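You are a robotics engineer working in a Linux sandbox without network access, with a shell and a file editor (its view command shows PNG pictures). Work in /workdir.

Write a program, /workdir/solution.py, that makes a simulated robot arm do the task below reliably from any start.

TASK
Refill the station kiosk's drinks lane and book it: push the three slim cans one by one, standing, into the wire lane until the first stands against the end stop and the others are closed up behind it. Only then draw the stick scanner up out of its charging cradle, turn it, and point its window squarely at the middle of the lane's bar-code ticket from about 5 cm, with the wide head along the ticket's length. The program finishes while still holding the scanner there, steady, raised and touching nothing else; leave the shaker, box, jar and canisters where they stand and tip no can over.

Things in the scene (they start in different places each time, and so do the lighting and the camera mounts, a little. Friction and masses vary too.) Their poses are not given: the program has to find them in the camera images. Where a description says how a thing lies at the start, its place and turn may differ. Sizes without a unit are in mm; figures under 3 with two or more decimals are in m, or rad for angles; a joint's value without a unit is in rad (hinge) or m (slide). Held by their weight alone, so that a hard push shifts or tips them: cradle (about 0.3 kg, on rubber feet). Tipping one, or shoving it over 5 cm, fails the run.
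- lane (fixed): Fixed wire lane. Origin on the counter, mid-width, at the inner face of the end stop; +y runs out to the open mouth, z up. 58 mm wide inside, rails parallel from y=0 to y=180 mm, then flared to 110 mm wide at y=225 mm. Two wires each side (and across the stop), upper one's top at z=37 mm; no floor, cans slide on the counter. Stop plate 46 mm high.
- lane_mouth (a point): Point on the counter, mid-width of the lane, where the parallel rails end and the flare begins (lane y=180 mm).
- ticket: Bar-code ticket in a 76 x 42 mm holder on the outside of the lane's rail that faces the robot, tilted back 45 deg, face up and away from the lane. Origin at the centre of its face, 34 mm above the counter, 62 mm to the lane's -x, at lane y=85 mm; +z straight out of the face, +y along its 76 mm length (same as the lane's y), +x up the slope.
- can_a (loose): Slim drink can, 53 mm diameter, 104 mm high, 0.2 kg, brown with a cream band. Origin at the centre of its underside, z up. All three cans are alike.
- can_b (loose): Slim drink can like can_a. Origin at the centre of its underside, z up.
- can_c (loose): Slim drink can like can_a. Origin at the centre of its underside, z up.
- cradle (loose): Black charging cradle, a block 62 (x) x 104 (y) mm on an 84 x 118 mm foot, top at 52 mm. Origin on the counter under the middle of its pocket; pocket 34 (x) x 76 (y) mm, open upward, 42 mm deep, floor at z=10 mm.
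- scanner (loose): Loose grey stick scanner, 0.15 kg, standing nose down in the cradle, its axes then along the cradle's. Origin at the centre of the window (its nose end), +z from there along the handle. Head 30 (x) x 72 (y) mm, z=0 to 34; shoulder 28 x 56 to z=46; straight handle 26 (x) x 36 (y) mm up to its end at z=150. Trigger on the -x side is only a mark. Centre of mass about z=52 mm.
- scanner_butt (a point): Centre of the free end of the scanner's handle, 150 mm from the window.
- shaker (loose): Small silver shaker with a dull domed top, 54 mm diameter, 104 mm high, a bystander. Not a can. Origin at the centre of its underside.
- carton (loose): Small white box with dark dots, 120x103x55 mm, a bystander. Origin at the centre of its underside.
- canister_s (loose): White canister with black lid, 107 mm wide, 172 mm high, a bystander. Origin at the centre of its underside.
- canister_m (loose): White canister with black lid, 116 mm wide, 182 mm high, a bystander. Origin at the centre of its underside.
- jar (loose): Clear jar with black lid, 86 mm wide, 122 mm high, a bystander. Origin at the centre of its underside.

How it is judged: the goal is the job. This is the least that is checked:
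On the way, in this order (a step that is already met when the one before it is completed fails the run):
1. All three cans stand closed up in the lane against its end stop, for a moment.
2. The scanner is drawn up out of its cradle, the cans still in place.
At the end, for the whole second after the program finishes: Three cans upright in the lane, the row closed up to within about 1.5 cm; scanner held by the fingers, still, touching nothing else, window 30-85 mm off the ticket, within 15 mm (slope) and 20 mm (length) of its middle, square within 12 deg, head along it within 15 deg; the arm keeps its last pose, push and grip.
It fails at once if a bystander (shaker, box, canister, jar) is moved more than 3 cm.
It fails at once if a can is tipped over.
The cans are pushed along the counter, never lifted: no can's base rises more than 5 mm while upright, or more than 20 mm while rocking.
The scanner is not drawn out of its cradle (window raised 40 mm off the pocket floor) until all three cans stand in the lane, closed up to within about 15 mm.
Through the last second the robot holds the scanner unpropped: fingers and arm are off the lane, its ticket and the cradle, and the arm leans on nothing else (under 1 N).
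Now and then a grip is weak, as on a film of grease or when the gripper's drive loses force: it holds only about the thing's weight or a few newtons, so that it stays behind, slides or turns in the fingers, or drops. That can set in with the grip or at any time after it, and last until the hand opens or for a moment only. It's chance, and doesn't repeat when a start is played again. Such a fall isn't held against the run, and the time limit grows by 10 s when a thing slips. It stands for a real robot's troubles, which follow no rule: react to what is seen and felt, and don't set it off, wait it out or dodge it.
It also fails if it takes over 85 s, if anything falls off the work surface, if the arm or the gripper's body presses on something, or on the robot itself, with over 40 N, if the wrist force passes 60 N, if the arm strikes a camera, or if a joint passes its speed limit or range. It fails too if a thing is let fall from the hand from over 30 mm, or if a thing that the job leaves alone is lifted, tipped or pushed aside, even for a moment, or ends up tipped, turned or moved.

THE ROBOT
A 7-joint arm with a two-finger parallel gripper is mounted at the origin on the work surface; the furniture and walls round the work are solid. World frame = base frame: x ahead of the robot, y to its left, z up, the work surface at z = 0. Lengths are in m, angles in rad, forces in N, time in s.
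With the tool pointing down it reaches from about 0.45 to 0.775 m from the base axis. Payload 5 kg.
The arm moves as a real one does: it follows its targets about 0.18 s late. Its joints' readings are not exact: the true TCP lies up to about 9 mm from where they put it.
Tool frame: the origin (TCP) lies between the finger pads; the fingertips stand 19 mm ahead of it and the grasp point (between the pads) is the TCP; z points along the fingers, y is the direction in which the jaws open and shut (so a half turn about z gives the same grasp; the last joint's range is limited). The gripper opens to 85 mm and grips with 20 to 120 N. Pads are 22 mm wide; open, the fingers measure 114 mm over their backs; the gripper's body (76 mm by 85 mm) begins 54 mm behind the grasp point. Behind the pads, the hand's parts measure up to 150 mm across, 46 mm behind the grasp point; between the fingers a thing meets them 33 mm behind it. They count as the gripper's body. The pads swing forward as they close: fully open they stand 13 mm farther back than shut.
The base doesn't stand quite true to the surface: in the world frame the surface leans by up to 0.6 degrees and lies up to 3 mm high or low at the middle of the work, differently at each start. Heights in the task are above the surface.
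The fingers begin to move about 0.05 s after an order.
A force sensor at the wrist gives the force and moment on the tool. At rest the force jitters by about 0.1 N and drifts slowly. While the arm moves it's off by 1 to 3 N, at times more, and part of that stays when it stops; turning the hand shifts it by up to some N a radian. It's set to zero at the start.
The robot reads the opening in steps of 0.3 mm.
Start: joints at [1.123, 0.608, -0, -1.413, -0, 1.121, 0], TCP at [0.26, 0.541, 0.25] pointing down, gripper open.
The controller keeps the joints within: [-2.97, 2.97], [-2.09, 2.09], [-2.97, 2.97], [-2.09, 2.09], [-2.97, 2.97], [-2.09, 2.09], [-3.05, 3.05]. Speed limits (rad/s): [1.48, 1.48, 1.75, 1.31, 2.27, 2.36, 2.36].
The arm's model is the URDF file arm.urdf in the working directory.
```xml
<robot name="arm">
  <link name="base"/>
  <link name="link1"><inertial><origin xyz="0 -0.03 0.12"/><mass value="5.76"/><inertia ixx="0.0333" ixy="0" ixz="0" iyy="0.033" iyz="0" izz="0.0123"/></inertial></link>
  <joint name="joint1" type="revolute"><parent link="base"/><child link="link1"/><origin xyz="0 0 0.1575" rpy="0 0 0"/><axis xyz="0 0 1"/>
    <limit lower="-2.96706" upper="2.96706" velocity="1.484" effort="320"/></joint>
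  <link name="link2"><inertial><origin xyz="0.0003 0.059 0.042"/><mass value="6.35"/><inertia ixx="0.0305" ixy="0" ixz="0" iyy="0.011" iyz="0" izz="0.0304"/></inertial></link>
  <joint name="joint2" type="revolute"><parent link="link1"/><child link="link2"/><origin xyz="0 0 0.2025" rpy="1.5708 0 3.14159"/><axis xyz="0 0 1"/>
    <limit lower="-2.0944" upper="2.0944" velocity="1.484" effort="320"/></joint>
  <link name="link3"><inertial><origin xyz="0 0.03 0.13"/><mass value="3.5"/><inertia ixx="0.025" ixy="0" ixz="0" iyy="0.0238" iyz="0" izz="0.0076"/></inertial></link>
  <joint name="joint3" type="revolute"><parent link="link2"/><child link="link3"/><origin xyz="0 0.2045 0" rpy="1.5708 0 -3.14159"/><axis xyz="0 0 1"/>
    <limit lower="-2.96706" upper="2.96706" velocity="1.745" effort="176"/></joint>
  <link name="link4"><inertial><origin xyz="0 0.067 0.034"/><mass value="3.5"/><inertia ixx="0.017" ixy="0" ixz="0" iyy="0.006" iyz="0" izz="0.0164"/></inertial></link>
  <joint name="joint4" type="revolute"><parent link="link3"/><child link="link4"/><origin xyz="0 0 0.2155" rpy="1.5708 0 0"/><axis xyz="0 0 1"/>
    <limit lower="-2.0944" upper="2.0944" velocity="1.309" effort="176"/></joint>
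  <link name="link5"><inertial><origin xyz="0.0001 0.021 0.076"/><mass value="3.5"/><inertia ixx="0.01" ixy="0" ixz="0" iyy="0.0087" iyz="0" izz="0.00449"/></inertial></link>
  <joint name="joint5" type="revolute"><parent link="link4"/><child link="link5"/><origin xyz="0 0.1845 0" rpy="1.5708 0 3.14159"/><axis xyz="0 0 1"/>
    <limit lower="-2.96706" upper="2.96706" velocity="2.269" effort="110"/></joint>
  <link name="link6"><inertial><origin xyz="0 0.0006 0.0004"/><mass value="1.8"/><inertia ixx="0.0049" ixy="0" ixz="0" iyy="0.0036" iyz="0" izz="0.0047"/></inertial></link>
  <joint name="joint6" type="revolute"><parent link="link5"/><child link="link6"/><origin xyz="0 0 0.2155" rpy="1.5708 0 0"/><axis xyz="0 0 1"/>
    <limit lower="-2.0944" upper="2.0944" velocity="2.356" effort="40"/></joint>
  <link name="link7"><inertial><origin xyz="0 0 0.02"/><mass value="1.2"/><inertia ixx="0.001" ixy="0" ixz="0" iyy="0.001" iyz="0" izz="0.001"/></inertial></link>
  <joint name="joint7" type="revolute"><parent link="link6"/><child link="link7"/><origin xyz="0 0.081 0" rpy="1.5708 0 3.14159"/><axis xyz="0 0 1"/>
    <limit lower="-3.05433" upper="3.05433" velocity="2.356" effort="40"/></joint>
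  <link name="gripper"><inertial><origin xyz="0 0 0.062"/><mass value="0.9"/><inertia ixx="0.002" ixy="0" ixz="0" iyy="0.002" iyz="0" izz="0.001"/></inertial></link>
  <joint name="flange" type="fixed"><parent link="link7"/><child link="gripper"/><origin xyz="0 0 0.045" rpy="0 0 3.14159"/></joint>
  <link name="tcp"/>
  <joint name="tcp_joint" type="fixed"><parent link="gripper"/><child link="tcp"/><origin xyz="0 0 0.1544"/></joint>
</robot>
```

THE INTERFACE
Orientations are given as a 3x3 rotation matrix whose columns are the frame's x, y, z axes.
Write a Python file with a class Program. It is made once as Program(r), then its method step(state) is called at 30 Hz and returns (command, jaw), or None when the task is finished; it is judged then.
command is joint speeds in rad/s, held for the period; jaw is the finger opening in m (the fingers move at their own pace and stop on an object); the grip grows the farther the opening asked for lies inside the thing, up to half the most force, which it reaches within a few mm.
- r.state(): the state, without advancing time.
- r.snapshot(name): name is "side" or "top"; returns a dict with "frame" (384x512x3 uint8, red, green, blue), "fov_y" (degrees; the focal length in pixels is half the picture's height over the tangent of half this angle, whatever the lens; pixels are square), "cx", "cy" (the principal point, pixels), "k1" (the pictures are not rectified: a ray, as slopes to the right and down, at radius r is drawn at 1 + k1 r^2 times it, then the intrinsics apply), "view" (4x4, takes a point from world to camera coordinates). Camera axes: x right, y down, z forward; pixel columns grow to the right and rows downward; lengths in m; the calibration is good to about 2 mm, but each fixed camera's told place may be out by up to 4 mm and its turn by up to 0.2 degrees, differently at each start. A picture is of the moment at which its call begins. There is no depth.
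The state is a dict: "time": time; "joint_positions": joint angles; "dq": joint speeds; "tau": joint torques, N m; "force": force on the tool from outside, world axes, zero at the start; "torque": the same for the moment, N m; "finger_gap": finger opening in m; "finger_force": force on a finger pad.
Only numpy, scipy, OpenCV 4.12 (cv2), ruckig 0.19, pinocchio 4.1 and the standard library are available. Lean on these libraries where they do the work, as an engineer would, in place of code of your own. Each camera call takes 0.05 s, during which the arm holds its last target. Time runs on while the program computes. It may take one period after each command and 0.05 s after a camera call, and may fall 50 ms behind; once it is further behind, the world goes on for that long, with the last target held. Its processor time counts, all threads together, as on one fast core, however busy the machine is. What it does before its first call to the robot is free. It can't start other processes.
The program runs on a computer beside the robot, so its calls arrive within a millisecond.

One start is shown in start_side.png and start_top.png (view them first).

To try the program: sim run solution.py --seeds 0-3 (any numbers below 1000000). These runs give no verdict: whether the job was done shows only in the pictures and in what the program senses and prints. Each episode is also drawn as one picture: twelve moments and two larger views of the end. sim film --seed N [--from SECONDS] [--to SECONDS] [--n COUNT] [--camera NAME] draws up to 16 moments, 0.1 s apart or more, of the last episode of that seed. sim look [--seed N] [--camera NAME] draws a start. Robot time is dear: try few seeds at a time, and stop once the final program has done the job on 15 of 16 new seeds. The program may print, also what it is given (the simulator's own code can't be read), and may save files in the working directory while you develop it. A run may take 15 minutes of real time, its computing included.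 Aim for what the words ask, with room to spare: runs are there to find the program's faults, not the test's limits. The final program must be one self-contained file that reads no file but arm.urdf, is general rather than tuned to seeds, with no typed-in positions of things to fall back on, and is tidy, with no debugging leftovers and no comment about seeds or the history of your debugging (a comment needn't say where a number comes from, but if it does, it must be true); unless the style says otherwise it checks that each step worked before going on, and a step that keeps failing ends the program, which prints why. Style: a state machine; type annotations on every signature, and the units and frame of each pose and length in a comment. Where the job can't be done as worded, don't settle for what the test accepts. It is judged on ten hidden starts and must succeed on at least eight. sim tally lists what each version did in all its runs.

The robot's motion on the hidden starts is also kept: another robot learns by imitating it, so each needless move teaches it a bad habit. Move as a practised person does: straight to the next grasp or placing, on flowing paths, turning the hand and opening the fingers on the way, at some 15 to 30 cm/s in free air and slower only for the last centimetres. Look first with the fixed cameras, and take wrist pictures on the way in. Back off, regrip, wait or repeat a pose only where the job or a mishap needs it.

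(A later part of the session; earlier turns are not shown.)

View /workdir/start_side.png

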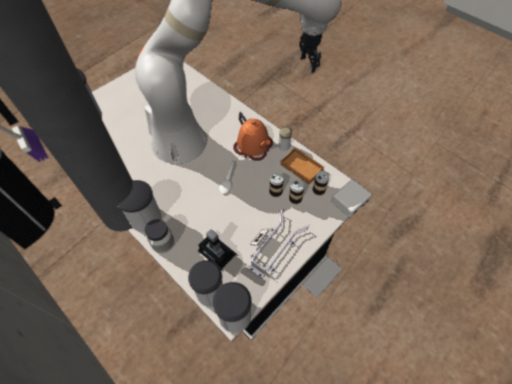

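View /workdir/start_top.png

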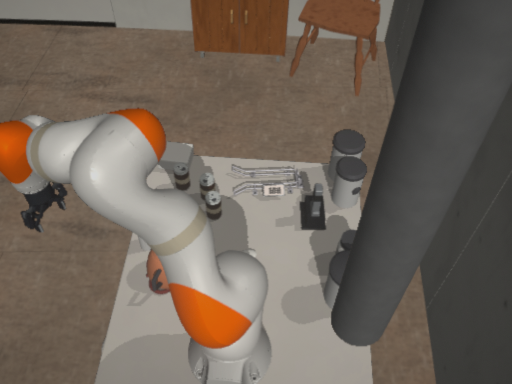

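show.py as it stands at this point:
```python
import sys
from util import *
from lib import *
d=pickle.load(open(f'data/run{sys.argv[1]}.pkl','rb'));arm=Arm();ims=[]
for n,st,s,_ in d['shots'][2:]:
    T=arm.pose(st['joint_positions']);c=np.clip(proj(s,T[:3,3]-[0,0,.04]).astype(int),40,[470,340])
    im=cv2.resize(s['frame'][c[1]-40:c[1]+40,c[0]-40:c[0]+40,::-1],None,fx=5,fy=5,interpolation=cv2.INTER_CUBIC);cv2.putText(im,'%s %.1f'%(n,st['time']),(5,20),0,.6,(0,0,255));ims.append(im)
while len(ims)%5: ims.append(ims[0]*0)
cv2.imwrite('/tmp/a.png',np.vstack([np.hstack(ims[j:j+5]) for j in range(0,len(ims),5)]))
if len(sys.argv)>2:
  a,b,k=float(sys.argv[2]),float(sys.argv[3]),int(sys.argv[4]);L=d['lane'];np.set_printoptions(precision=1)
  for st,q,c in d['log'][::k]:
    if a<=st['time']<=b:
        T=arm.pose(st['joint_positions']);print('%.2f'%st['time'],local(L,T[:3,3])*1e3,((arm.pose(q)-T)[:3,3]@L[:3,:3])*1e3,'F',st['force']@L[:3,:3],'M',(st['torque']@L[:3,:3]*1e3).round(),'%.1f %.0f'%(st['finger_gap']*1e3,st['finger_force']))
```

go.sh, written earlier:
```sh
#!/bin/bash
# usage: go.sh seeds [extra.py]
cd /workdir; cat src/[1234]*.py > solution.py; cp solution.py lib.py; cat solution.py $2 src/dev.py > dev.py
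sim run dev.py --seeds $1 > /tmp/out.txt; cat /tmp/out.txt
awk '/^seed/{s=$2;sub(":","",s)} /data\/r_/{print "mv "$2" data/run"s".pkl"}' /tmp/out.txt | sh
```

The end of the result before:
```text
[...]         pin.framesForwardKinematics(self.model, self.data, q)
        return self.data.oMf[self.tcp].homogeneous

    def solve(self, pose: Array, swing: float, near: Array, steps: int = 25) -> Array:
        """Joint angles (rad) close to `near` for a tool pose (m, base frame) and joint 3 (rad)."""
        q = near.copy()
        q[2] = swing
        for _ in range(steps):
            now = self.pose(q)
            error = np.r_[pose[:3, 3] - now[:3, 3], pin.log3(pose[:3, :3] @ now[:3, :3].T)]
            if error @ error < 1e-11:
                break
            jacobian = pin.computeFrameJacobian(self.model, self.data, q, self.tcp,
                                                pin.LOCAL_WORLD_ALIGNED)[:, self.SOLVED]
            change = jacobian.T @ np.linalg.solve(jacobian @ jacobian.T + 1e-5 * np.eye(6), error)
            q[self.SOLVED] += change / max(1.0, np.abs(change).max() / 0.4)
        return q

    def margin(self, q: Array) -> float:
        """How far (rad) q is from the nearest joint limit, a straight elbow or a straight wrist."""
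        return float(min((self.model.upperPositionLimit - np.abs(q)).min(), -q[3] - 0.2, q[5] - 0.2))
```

```bash
cd /workdir && sim film --seed 102 --from 7.6 --to 9.8 --n 12 --camera side; bash go.sh 102,105; python show.py 102 7.5 9.8 2
```

```text
picture: /workdir/pics/part_3_102.png
seed 102: ran (28.77 s, 0.86 s of it while the program computed)
  peaks (forces smoothed over 0.04 s; joint_speed as a share of its limit): {'wrist_N': 27.78, 'joint_speed': 0.68}
  printed:
    error [4.  0.5 4.3]
    can 0.54 [-0.4  0.8]; error [ 4.3 -0.3  4.3]
    can 0.33 [ 0.  -0.4]; can 0.00 [7.5 7.9]; 9.3 s: a can is not in its place in the lane; going to FIND_CANS.
    can 0.49 [0.8 0.8]; can 0.40 [0.4 2.3]; held 0.70 [ 4.  2. -4.] 0 deg
    Done: the lane is full and the scanner is aimed at its ticket.
    knocks ['4.6s 9N', '9.2s 36N', '19.5s 14N', '21.4s 9N', '23.9s 16N']
    27.4 data/r_3417442.pkl
seed 105: ran (24.78 s, 0.7 s of it while the program computed)
  peaks (forces smoothed over 0.04 s; joint_speed as a share of its limit): {'wrist_N': 8.25, 'joint_speed': 0.78}
  printed:
    error [2.  0.3 4.5]
    can 0.33 [1.5 4.1]; error [ 0.3 -3.8  4.5]
    can 0.40 [-1.9 -1.5]; can 0.48 [-1.1 -0.8]; can 0.33 [-0.8  1.1]; held 0.55 [-4.  2.  4.] 0 deg
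    Done: the lane is full and the scanner is aimed at its ticket.
    knocks ['4.6s 8N', '10.4s 7N', '15.8s 9N', '17.6s 9N', '20.3s 13N']
    23.4 data/r_3188562.pkl
seed 102 drawn, picture: /workdir/pics/film_72_102.png
seed 105 drawn, picture: /workdir/pics/film_72_105.png
2 run
7.51 [ 22.3 376.6 145.2] [ -0.2  12.9 -27.1] F [-0.2  2.1 -0.1] M [91. 10.  5.] 38.1 0
7.58 [ 22.3 382.8 137.2] [ -0.2   6.4 -29.1] F [0.1 1.  0.4] M [58. -6. 13.] 38.1 0
7.64 [ 22.2 386.2 128.1] [ -0.3   2.3 -28.1] F [ 0.8  2.1 -0.4] M [ 37. -18.  -4.] 38.1 0
7.71 [ 22.1 387.8 118.5] [ -0.5  -1.  -23.8] F [-0.3  0.4 -2.4] M [16. -1. -1.] 38.1 0
7.78 [ 22.  388.1 109.7] [ -0.8  -3.9 -17.4] F [ 0.   0.4 -2.1] M [ 24. -32.  -6.] 38.1 0
7.84 [ 21.7 387.4 102.5] [ -1.2  -6.7 -10.8] F [ 0.7  0.8 -1.4] M [ 17. -17.   2.] 38.1 0
7.91 [ 21.3 385.8  97.5] [-1.5 -9.5 -5.9] F [ 0.2  0.8 -1.4] M [  3. -10.  -5.] 38.1 0
7.97 [ 20.9 383.3  94.6] [ -2.1 -12.3  -3. ] F [ 0.3  0.8 -0.6] M [27.  4.  8.] 38.1 0
8.04 [ 20.3 380.   93. ] [ -2.6 -15.   -1.4] F [ 0.6  0.7 -0.8] M [ 72. -15.  -3.] 38.1 0
8.11 [ 19.6 375.7  92.3] [ -3.3 -17.6  -0.7] F [-0.   1.3 -0.5] M [244. -18.  10.] 38.1 1
8.18 [ 18.8 370.5  92. ] [ -4.  -19.9  -0.4] F [0.1 1.3 1.5] M [216. -42.  -0.] 38.1 1
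8.24 [ 17.6 364.5  91.8] [ -4.6 -21.9  -0.2] F [0.6 2.2 1. ] M [192. -28. -23.] 38.1 1
8.31 [ 16.3 357.8  91.8] [ -4.8 -23.6  -0.1] F [0.7 2.2 1.1] M [182. -43.  -9.] 38.1 1
8.38 [ 14.9 350.5  91.8] [ -4.7 -24.9  -0.1] F [0.9 1.6 1.9] M [168. -30. -12.] 38.1 1
8.44 [ 13.3 342.6  91.7] [ -4.3 -25.6  -0.1] F [-0.1  1.7  1.1] M [152. -28.  -3.] 38.1 1
8.51 [ 11.9 334.3  91.7] [ -3.8 -25.7  -0.1] F [-1.   1.1 -0.1] M [123. -13. -10.] 38.1 1
8.57 [ 10.6 325.9  91.6] [ -3.3 -25.4  -0.2] F [-1.1  0.1 -0.5] M [129. -19.   2.] 38.1 1
8.64 [  9.5 317.4  91.6] [ -2.8 -24.5  -0.6] F [0.  0.7 0.5] M [ 86. -20.   5.] 38.1 0
8.71 [  8.5 309.1  91.5] [ -2.3 -23.2  -1.1] F [-0.4  0.3  0.5] M [ 71. -24.  -4.] 38.1 0
8.78 [  7.7 301.   91.2] [ -1.8 -21.5  -1.6] F [-0.  -0.9  0.2] M [ 65. -45.   3.] 38.1 0
8.84 [  6.8 293.6  90.6] [ -1.3 -19.9  -1.7] F [ 0.4 -0.3 -0.1] M [137. -12.  -0.] 37.8 0
8.91 [  6.  286.7  89.9] [ -0.8 -18.6  -1.5] F [-0.7  1.8  1.8] M [228. -15.  -0.] 37.8 1
8.97 [  5.5 280.5  89.2] [ -0.5 -17.7  -1.4] F [-0.4  1.4  3.7] M [342. -36.  -9.] 36.9 2
9.04 [  5.2 274.8  88.6] [ -0.3 -17.   -2. ] F [0.3 2.1 4.4] M [361.   4.  -9.] 35.7 5
9.11 [  5.1 269.3  88.1] [ -0.4 -16.3  -3.4] F [0.3 0.8 1.9] M [309. -30.   8.] 34.2 3
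9.18 [  5.  263.8  87.4] [ -0.4 -15.3  -5.3] F [ 0.   4.  12.8] M [270. 113. -50.] 32.3 10
9.24 [  5.3 259.   86.7] [-0.2  2.3  0.3] F [-1.9  9.  34.7] M [ -48.  436. -160.] 31.1 22
9.31 [  5.  256.4  85.5] [0.1 5.  1.5] F [-0.6 -1.7 -1. ] M [192.  22. -21.] 30.2 0
9.43 [  5.  259.2  86.3] [0.1 2.3 0.9] F [0.3 0.7 0.1] M [281. -12.   2.] 30.2 0
9.49 [  5.  260.2  86.7] [0.1 2.4 1.4] F [ 0.1 -0.1 -0. ] M [288. -19.   8.] 30.2 0
9.56 [  5.1 260.9  87. ] [0.1 4.5 3.8] F [ 0.1  0.1 -0.2] M [280. -28.  -8.] 30.2 0
9.62 [  5.1 261.8  87.6] [0.1 7.6 9.4] F [-0.1 -0.2 -0.4] M [274. -12.  15.] 29.6 0
9.69 [  5.1 263.5  89.3] [ 0.2  9.8 18.2] F [ 0.9 -0.4 -0.6] M [264. -12.  12.] 29.3 0
9.76 [  5.  266.3  93.2] [-0.  10.2 28.7] F [ 0.1 -0.5 -1.2] M [276. -13. -18.] 28.7 0
```

View /tmp/a.png

View /workdir/pics/part_3_102.png

```bash
cd /workdir && cp /tmp/a.png /tmp/a102.png; python show.py 102 3.6 5.2 1; echo; python show.py 102 18.8 19.9 1; echo; python show.py 105 4 5.2 2; python show.py 102 23.4 27.5 4
```

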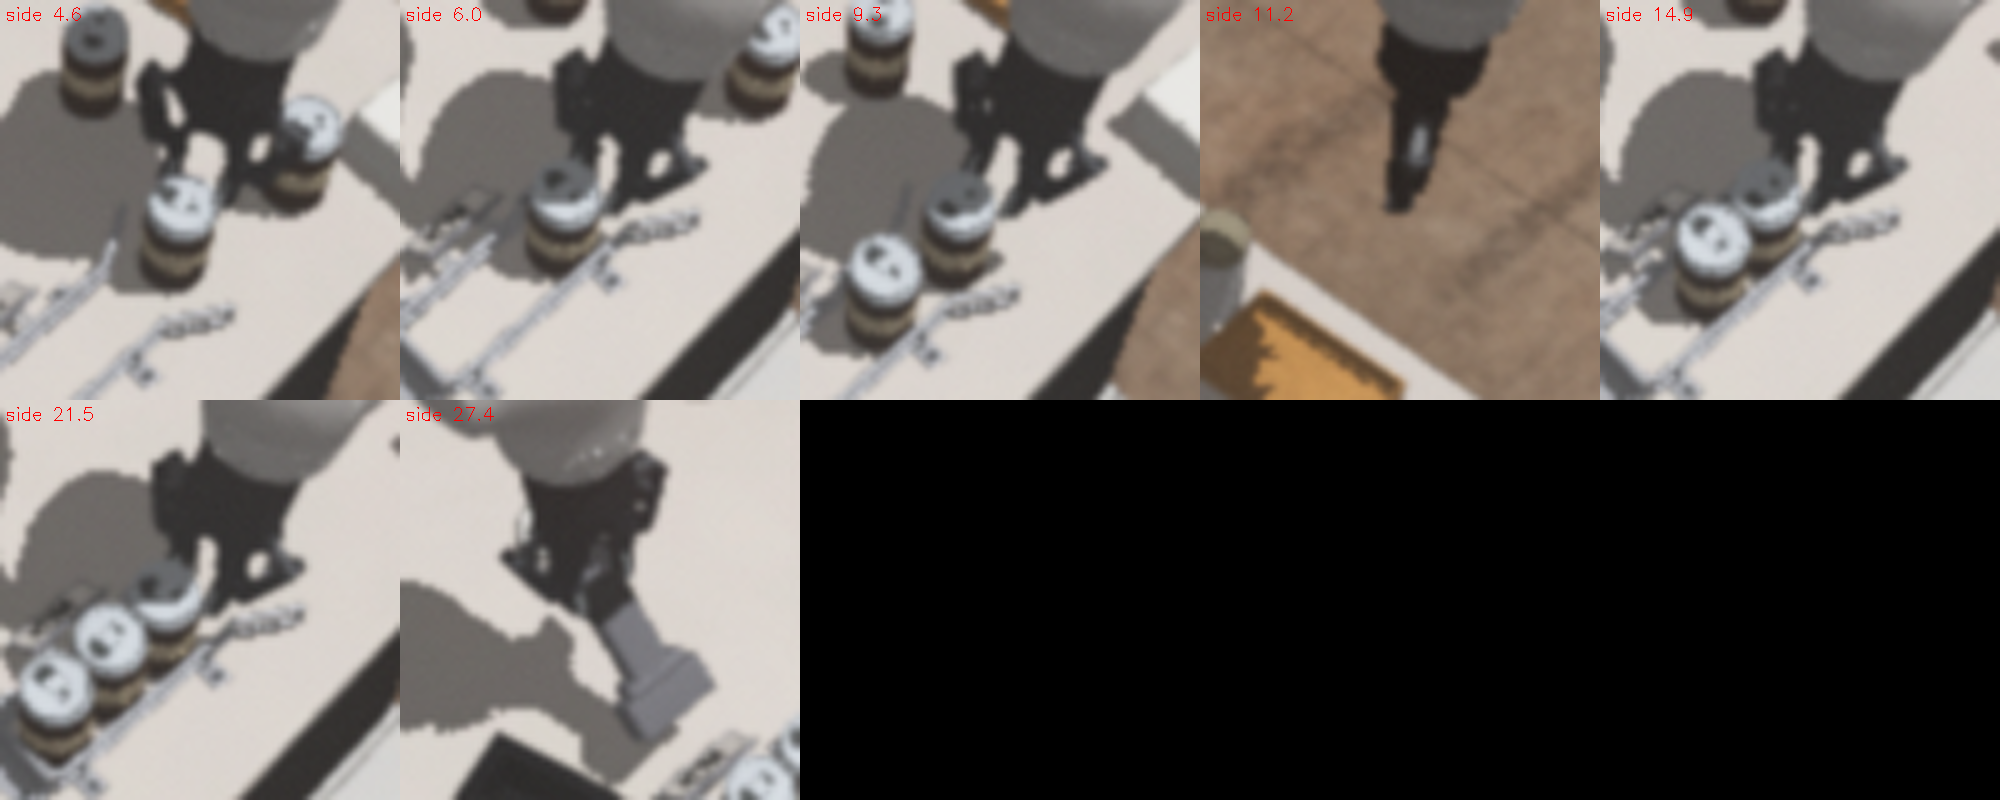

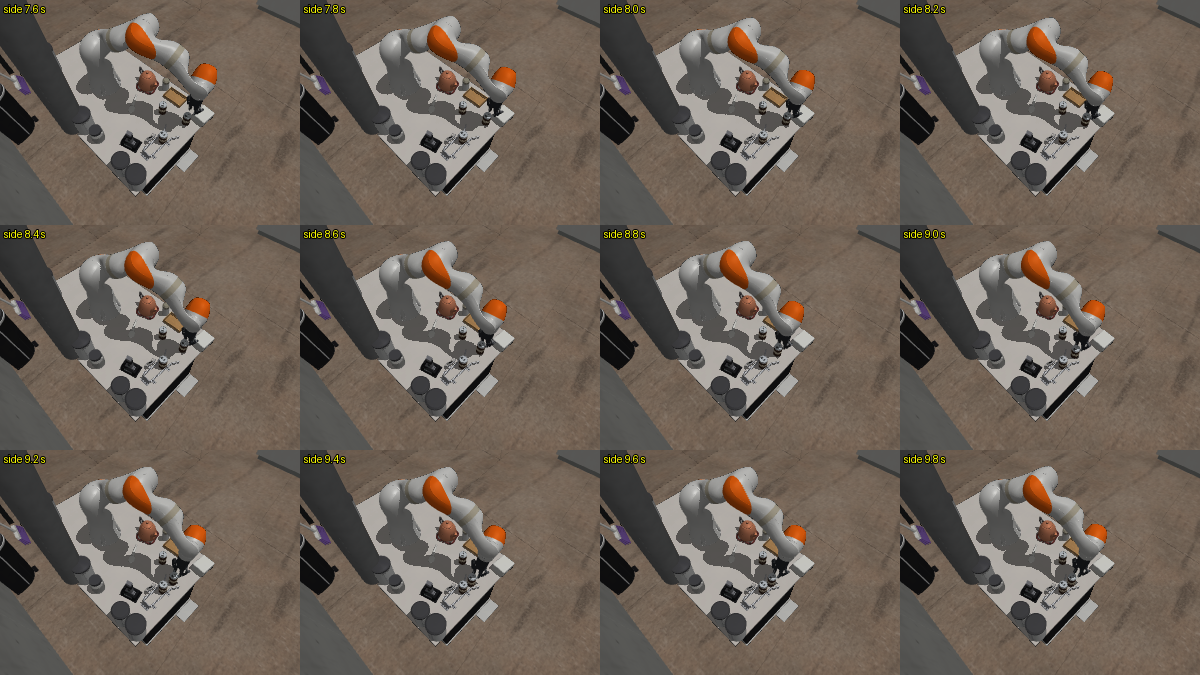

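```text
3.61 [-75.3 310.8  94.6] [ 8.9 -7.5 -3. ] F [ 0.2  0.2 -0.6] M [-6. 10. -6.] 38.1 0
3.64 [-74.1 309.8  93.7] [ 9.7 -8.  -2.1] F [-0.1  0.6 -0.8] M [-8. 10. -7.] 38.1 0
3.67 [-72.8 308.6  93.1] [10.5 -8.5 -1.4] F [-0.6  0.5  0.1] M [ 1. 14. 11.] 38.1 0
3.71 [-71.3 307.5  92.6] [11.4 -9.1 -1. ] F [-0.4  0.6  0.1] M [31. 40.  3.] 38.1 0
3.74 [-69.6 306.2  92.4] [12.3 -9.6 -0.7] F [-0.5  1.   0.9] M [106.  46.  28.] 38.1 0
3.77 [-67.9 304.8  92.2] [ 13.2 -10.1  -0.5] F [-1.2  1.   1.5] M [ 90. 181.   3.] 38.1 1
3.81 [-66.  303.3  92. ] [ 14.2 -10.5  -0.4] F [-0.7  1.6  1.2] M [161. 161.  13.] 38.1 1
3.84 [-64.1 301.8  91.9] [ 15.2 -10.9  -0.3] F [-0.4  0.6  2.1] M [126. 159. -10.] 38.1 1
3.88 [-61.9 300.1  91.8] [ 16.1 -11.2  -0.3] F [-0.7  0.7  2.2] M [136. 139.  15.] 38.1 1
3.91 [-59.5 298.4  91.8] [ 16.7 -11.5  -0.3] F [-0.5  0.7  1.7] M [136. 144.   4.] 38.1 1
3.94 [-56.9 296.6  91.7] [ 17.  -11.6  -0.4] F [-0.   0.9  2.3] M [144. 134.   2.] 38.1 1
3.98 [-54.2 294.8  91.7] [ 17.1 -11.7  -0.5] F [0.4 1.3 1.2] M [150. 113.   1.] 38.1 1
4.01 [-51.5 292.8  91.6] [ 16.8 -11.5  -0.7] F [ 0.2 -0.3  0.9] M [140. 102.   8.] 38.1 1
4.04 [-48.7 290.9  91.6] [ 16.4 -11.4  -0.9] F [ 0.  -1.4  2.1] M [119.  71.  13.] 38.1 1
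4.08 [-45.8 289.   91.5] [ 15.8 -11.1  -1.1] F [ 0.3 -0.8  1.8] M [130.  82.  11.] 38.1 1
4.11 [-43.1 287.   91.3] [ 15.1 -10.8  -1.2] F [ 1.  -0.8  1.8] M [126.  76.   2.] 38.1 1
4.14 [-40.5 285.1  91.1] [ 14.5 -10.5  -1.3] F [ 0.8 -2.   1.5] M [132.  48.  -0.] 38.1 1
4.17 [-38.  283.2  90.9] [ 13.9 -10.2  -1.4] F [0.4 0.4 2.2] M [146.  70.   2.] 38.1 1
4.21 [-35.6 281.3  90.6] [ 13.4 -10.1  -1.5] F [-0.3  1.1  1.8] M [166.  89.   3.] 38.1 1
4.24 [-33.4 279.5  90.3] [ 13.1 -10.   -1.4] F [-0.3  2.2  1.7] M [176. 102.  -9.] 38.1 1
4.28 [-31.2 277.8  90. ] [ 12.8 -10.   -1.4] F [-0.5  2.3  2.2] M [220. 105.  -6.] 37.8 1
4.31 [-29.2 276.1  89.7] [ 12.6 -10.2  -1.2] F [-1.4  2.1  2. ] M [216. 135.  12.] 37.8 1
4.34 [-27.2 274.5  89.4] [ 12.4 -10.5  -1.1] F [0.1 1.8 2.5] M [278. 144.  11.] 37.5 1
4.38 [-25.2 272.8  89. ] [ 12.2 -10.7  -0.9] F [0.3 2.1 2.3] M [257. 172.   1.] 37.2 2
4.41 [-23.2 271.2  88.8] [ 11.9 -11.1  -1. ] F [-0.8  1.8  6. ] M [317. 177. -15.] 36.9 3
4.44 [-21.2 269.6  88.7] [ 11.5 -11.4  -1.3] F [-1.3  1.5  5.6] M [328. 190. -18.] 36.3 5
4.47 [-19.3 267.9  88.5] [ 11.1 -11.6  -1.7] F [-0.8  3.2  8.1] M [329. 215. -30.] 35.7 9
4.51 [-17.3 266.2  88.4] [ 10.6 -11.9  -2.4] F [0.4 1.6 1. ] M [396. 136.   4.] 34.8 3
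4.54 [-15.5 264.4  88.1] [ 10.1 -11.9  -3.2] F [-1.6  2.6  3.2] M [330. 148. -19.] 33.9 4
4.58 [-13.7 262.5  87.8] [  9.6 -12.1  -4.1] F [-3.1  4.4  7.7] M [260. 206. -37.] 32.9 8
4.66 [ -9.3 258.1  87. ] [ 6.5 -9.6 -4.8] F [0.3 1.9 2.2] M [331.  11.  -5.] 31.7 2
4.69 [ -8.2 256.5  86.3] [  6.5 -10.   -5.6] F [-0.2  0.8  0.5] M [301.  63.  13.] 31.1 1
4.72 [ -7.2 255.   85.6] [  6.6 -10.5  -6.4] F [-0.1  0.8  2.5] M [354.  93.  -8.] 30.5 1
4.76 [ -6.1 253.5  84.9] [  6.5 -11.   -7.3] F [0.  1.2 2.2] M [389.  84.   4.] 29.9 1
4.79 [ -5.1 251.9  84. ] [  6.3 -11.5  -7.8] F [0.4 1.6 1.2] M [379.  67.  -2.] 29.3 1
4.83 [ -3.9 250.2  82.9] [  5.9 -11.8  -8. ] F [0.7 2.2 0.3] M [401.  74. -17.] 28.7 1
4.86 [ -2.9 248.4  81.7] [  5.6 -12.2  -8. ] F [0.3 2.1 2.2] M [404.  50.  15.] 28.4 1
4.89 [ -1.8 246.5  80.5] [  5.  -12.7  -7.7] F [-0.2  1.9  2.1] M [391.  28.   4.] 28.4 1
4.92 [ -0.8 244.6  79.1] [  4.5 -13.1  -7.1] F [0.8 0.9 1.8] M [390.  29.   0.] 28.1 1
4.96 [  0.1 242.6  77.9] [  3.8 -13.6  -6.4] F [1.2 1.5 0.6] M [400.  22.   2.] 28.1 1
4.99 [  0.9 240.5  76.6] [  3.2 -14.1  -5.4] F [0.4 1.9 0.9] M [398.   1.  18.] 28.1 1
5.03 [  1.6 238.4  75.4] [  2.6 -14.6  -4.5] F [-0.3  1.1  1.5] M [393.  -2.   7.] 28.1 1
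5.06 [  2.2 236.2  74.4] [  2.  -15.   -3.5] F [-0.   1.6  0.8] M [414. -13.  -5.] 28.1 1
5.09 [  2.7 233.9  73.5] [  1.5 -15.4  -2.7] F [-0.3  1.8  0.5] M [406.  -9.   4.] 28.1 1
5.12 [  3.2 231.4  72.9] [  1.1 -15.6  -2. ] F [0.4 1.7 1.4] M [411.  -9.   4.] 28.1 1
5.16 [  3.5 228.9  72.3] [  0.8 -15.8  -1.5] F [0.2 1.3 1.5] M [408. -20. -14.] 28.1 1
5.19 [  3.8 226.4  71.9] [  0.5 -16.   -1.1] F [0.4 0.9 1.5] M [397.   1.   1.] 28.1 1

18.82 [-54.2 283.4  91.6] [17.2 -6.2 -0.6] F [-0.1  0.8  3.1] M [124. 109.   1.] 38.1 1
18.86 [-51.  282.4  91.5] [16.2 -6.1 -0.8] F [-0.2  0.1  3.2] M [131.  99.  -0.] 38.1 1
18.89 [-48.1 281.4  91.4] [15.3 -6.  -0.9] F [-0.2 -0.   0.8] M [131.  59.   9.] 38.1 1
18.93 [-45.3 280.3  91.3] [14.5 -6.  -1. ] F [0.3 0.7 0.8] M [115.  48.   6.] 38.1 1
18.96 [-42.7 279.2  91.1] [13.8 -5.9 -1.1] F [ 0.2 -0.3  0.4] M [130.  81.  13.] 38.1 1
18.99 [-40.3 278.1  90.9] [13.3 -5.9 -1.2] F [-0.6 -0.6  1.2] M [137.  77.   7.] 38.1 1
19.02 [-38.  277.1  90.7] [12.9 -6.1 -1.3] F [-0.2  0.6  1.8] M [157.  87.  -5.] 38.1 1
19.06 [-35.8 276.   90.4] [12.7 -6.2 -1.2] F [-0.2  0.5  0.4] M [161. 103.   2.] 38.1 1
19.09 [-33.8 274.9  90.2] [12.5 -6.5 -1.2] F [-0.1  1.   1. ] M [190. 121.   7.] 38.1 1
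19.12 [-31.8 273.9  89.9] [12.4 -6.9 -1.2] F [0.5 0.8 1.5] M [214. 109.   5.] 37.8 1
19.16 [-29.8 272.8  89.6] [12.3 -7.3 -1.1] F [-1.1  0.1  1.4] M [223. 162.  18.] 37.8 1
19.19 [-27.9 271.7  89.4] [12.2 -7.8 -1. ] F [ 0.2 -0.1  1. ] M [249. 164.  14.] 37.8 1
19.23 [-26.  270.7  89.1] [12.2 -8.5 -0.9] F [-0.6  0.6  1.9] M [259. 164.   4.] 37.5 1
19.26 [-24.  269.5  88.9] [12.1 -9.  -0.9] F [-2.3  1.6  2.5] M [310. 198. -12.] 36.9 2
19.29 [-22.1 268.3  88.7] [11.9 -9.6 -1.1] F [-1.5  2.4  4.4] M [318. 194. -10.] 36.6 4
19.32 [-20.1 266.9  88.6] [ 11.5 -10.2  -1.5] F [-2.1  2.2  4.8] M [416. 218. -22.] 36.0 7
19.36 [-18.1 265.6  88.5] [ 11.1 -10.7  -2.1] F [-1.7  2.2  7.7] M [315. 196. -21.] 35.4 10
19.39 [-16.2 264.1  88.3] [ 10.6 -11.1  -2.9] F [-1.3  1.2  1.3] M [339.  49.  20.] 34.5 3
19.43 [-14.4 262.4  87.8] [ 10.1 -11.3  -3.5] F [-0.8  1.2  2.7] M [316. 141.   0.] 33.5 3
19.46 [-12.5 260.6  87.5] [  9.5 -11.4  -4.5] F [-1.2  2.4  7.6] M [254. 166. -20.] 32.6 6
19.49 [-10.6 259.   87.2] [  8.8 -11.6  -5.6] F [-0.8  4.5 12.8] M [181. 183. -34.] 32.0 8
19.52 [ -8.9 257.3  86.7] [  8.1 -11.8  -6.6] F [-0.   3.6  5.6] M [391.  64.  -2.] 31.1 3
19.56 [ -7.4 255.4  85.9] [  7.5 -11.9  -7.3] F [1.2 1.  1.9] M [341.  65.  12.] 30.2 1
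19.59 [ -6.  253.5  84.9] [  7.  -12.   -7.8] F [1.  1.6 2.3] M [372.  59.  10.] 29.6 1
19.62 [ -4.6 251.5  83.8] [  6.5 -12.1  -8.1] F [1.1 2.2 2. ] M [388.  41.   0.] 29.0 1
19.66 [ -3.3 249.6  82.7] [  5.9 -12.3  -8.3] F [0.3 1.3 2.1] M [381.  53.   8.] 28.7 1
19.69 [ -2.2 247.6  81.3] [  5.3 -12.6  -8. ] F [-0.1  2.   0.8] M [396.  21.  13.] 28.4 1
19.73 [ -1.2 245.7  80. ] [  4.7 -13.   -7.6] F [0.5 2.  1.1] M [388.  37.   9.] 28.4 1
19.76 [ -0.2 243.6  78.7] [  4.  -13.3  -6.9] F [-0.6  2.1  0.7] M [394.   9.   9.] 28.1 1
19.79 [  0.7 241.6  77.4] [  3.4 -13.8  -6. ] F [0.  0.8 1.7] M [393.  -3.   1.] 28.1 1
19.82 [  1.4 239.5  76.1] [  2.8 -14.3  -5. ] F [1.5 0.8 0.9] M [397. -12.  -3.] 28.1 1
19.86 [  2.  237.3  75. ] [  2.2 -14.7  -4.1] F [1.2 1.9 0.8] M [406. -28. -10.] 28.1 1
19.89 [  2.6 235.1  74. ] [  1.7 -15.1  -3.2] F [1.5 1.5 1.3] M [396.  -6.   2.] 28.1 1

4.00 [ 42.2 297.8  94.5] [-5.1 -9.1 -2.9] F [ 0.3 -0.1 -0.6] M [-13. -21.  21.] 38.1 0
4.07 [ 40.7 295.   93. ] [ -6.  -10.   -1.7] F [-0.4 -0.   0.2] M [  5. -30. -11.] 38.1 0
4.13 [ 38.9 291.9  92.3] [ -7.2 -10.8  -1.5] F [ 0.6 -0.6  0.2] M [  3. -58.   8.] 38.1 0
4.20 [ 36.8 288.6  91.8] [ -8.4 -11.6  -1.5] F [ 0.1 -0.9  1.1] M [106. -79.  -4.] 38.1 0
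4.27 [ 34.2 284.9  91.2] [ -9.3 -12.1  -1.6] F [0.9 1.  1.8] M [132. -86. -12.] 38.1 0
4.33 [ 31.2 281.1  90.5] [ -9.7 -12.7  -1.5] F [0.9 0.6 2.4] M [ 182. -120.   -3.] 37.8 1
4.40 [ 27.9 277.2  89.8] [ -9.7 -13.   -1.2] F [1.8 0.2 1.4] M [ 243. -125.   -2.] 37.5 1
4.47 [ 24.6 273.2  89.1] [ -9.4 -13.3  -1.1] F [0.7 1.  3.6] M [ 291. -125.  -16.] 36.9 3
4.53 [ 21.4 269.   88.7] [ -9.  -13.2  -1.7] F [3.  2.4 4.6] M [ 433. -142.  -17.] 35.7 6
4.60 [ 18.3 264.7  88.2] [ -8.4 -12.8  -3.1] F [1.7 3.  2.7] M [309. -96.  -8.] 33.9 4
4.72 [ 13.5 257.5  86.7] [ -6.3 -11.   -4.4] F [0.7 0.5 0.5] M [309. -49.  -2.] 31.7 0
4.78 [ 11.5 254.2  85.7] [ -6.6 -12.5  -6.4] F [0.9 1.1 2.2] M [373. -74.  -5.] 30.2 1
4.85 [  9.6 250.6  84.1] [ -6.4 -13.4  -7.7] F [-0.1  1.1  0.8] M [374. -73.  -8.] 29.3 1
4.92 [  7.5 246.3  81.8] [ -5.7 -13.9  -7.9] F [-1.   0.7  1. ] M [389. -55. -21.] 28.4 0
4.98 [  5.4 241.8  79.2] [ -4.5 -14.3  -7. ] F [ 0.3  1.5 -0.6] M [375. -41. -20.] 28.1 0
5.05 [  3.7 237.2  76.6] [ -3.2 -14.9  -5.2] F [-0.7  1.6  0.3] M [376. -23.   3.] 28.1 0
5.12 [  2.4 232.5  74.6] [ -2.1 -15.5  -3.4] F [-0.1  2.2 -0.6] M [388.  -1. -19.] 28.1 0
5.18 [  1.5 227.5  73. ] [ -1.2 -16.   -1.9] F [0.1 2.1 0.5] M [384.  -2. -13.] 28.1 0
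23.48 [-120.8  -20.1  155.4] [  0.7  -4.3 -20.6] F [ 0.2 -0.3 -0.4] M [659. 218.   9.] 70.1 0
23.61 [-120.3  -23.2  141.4] [ 0.4 -1.6 -8.1] F [-0.2 -0.3 -1.1] M [686. 205.  -9.] 70.1 0
23.74 [-120.1  -24.3  135.4] [ 0.1 -0.4 -2.1] F [-0.1  0.3 -1.1] M [673. 217.   1.] 64.4 0
23.88 [-120.   -24.6  133.8] [ 0.  -0.1 -0.5] F [ 0.1 -0.1  0.1] M [674. 218.   5.] 44.5 0
24.01 [-119.8  -24.8  133.7] [-0.1  0.   0.3] F [-2.2  2.5 11.5] M [-11.  38. -90.] 35.4 60
24.14 [-119.9  -24.7  134. ] [-0.1 -0.   7.9] F [ 0.2  1.1 -2.1] M [978. 237.  44.] 35.4 60
24.27 [-120.1  -24.7  138.5] [ 0.1 -0.  21.5] F [-0.3  0.4 -2.4] M [910. 294.   2.] 35.4 60
24.41 [-119.9  -24.8  151.8] [-0.   0.  29.5] F [ 1.1  0.5 -3.3] M [894. 279.  -2.] 35.4 60
24.54 [-119.8  -24.8  170.8] [-0.5  0.2 31.2] F [ 0.5 -0.5 -1.8] M [872. 266.  -3.] 35.4 60
24.68 [-119.9  -24.8  191.1] [-3.5  1.8 25.1] F [-0.   0.3 -1.7] M [830. 261.   7.] 35.4 60
24.81 [-121.9  -23.8  207.9] [-8.6  4.6 13.4] F [ 0.8  0.2 -0.5] M [811. 236.  19.] 35.4 60
24.94 [-127.3  -21.1  217.3] [-11.1   7.    5.9] F [-0.4  0.  -2. ] M [774. 246.  19.] 35.4 60
25.07 [-134.6  -16.9  221.5] [-11.    8.8   3.2] F [-0.8  0.5 -1.3] M [751. 209. -22.] 35.4 60
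25.21 [-141.9  -11.5  223.5] [-10.1  10.1   1.7] F [-0.  -0.3 -2.2] M [685. 202.  -2.] 35.4 60
25.34 [-148.8   -5.1  224.6] [-9.1 11.2  0.5] F [-0.1  1.4 -2.6] M [642. 170. -19.] 35.4 60
25.48 [-154.9    2.   224.8] [-7.9 12.1 -0.8] F [-0.8  0.8 -2.8] M [590. 151.   1.] 35.4 60
25.61 [-160.3    9.7  224.1] [-6.7 13.  -2.2] F [-0.2  0.4 -0.6] M [520. 156.  10.] 35.4 60
25.74 [-164.9   18.   222.6] [-5.6 13.7 -3.6] F [ 0.4  0.  -2.1] M [448. 147. -11.] 35.4 60
25.88 [-168.8   26.8  220.1] [-4.3 14.3 -5. ] F [ 0.6 -1.  -2.3] M [383. 140.   4.] 35.4 60
26.01 [-171.8   36.1  216.7] [-3.1 14.7 -6.3] F [-0.2  0.3 -1.7] M [315. 143.  -1.] 35.4 60
26.14 [-174.1   45.6  212.4] [-1.9 15.  -7.6] F [-0.2  0.6 -1. ] M [255. 128.   5.] 35.4 60
26.27 [-175.5   55.4  207.4] [-0.7 15.1 -8.6] F [-0.9 -0.1 -1.5] M [180. 158.  -6.] 35.4 60
26.41 [-176.2   65.3  201.5] [ 0.4 14.  -9.9] F [ 1.3  1.2 -0.8] M [119. 133.   4.] 35.4 60
26.54 [-176.1   74.5  195. ] [  0.6   9.  -12.4] F [ 0.5 -1.1 -0.8] M [ 72. 174.   5.] 35.4 60
26.68 [-175.8   80.7  186.9] [  0.3   3.4 -14.8] F [-0.8  0.1 -0.8] M [ 31. 173.  18.] 35.4 60
26.81 [-175.6   83.2  177.4] [  0.1   0.9 -14. ] F [ 0.2 -0.1 -1.8] M [ -9. 178.   7.] 35.4 60
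26.94 [-175.6   83.9  168.1] [ 0.1  0.2 -8.3] F [ 0.8  0.2 -2.8] M [ -5. 177.  -0.] 35.4 60
27.07 [-175.7   84.1  162.3] [ 0.2  0.  -2.7] F [-0.6  0.2 -2.2] M [ -3. 195.  -8.] 35.4 60
27.21 [-175.6   84.1  160.3] [ 0.1  0.  -0.6] F [-0.1  0.  -1.6] M [-15. 188.  -2.] 35.4 60
27.34 [-175.6   84.   159.7] [ 0.1  0.  -0.1] F [-0.1 -0.  -1.2] M [-15. 174.   4.] 35.4 60
```

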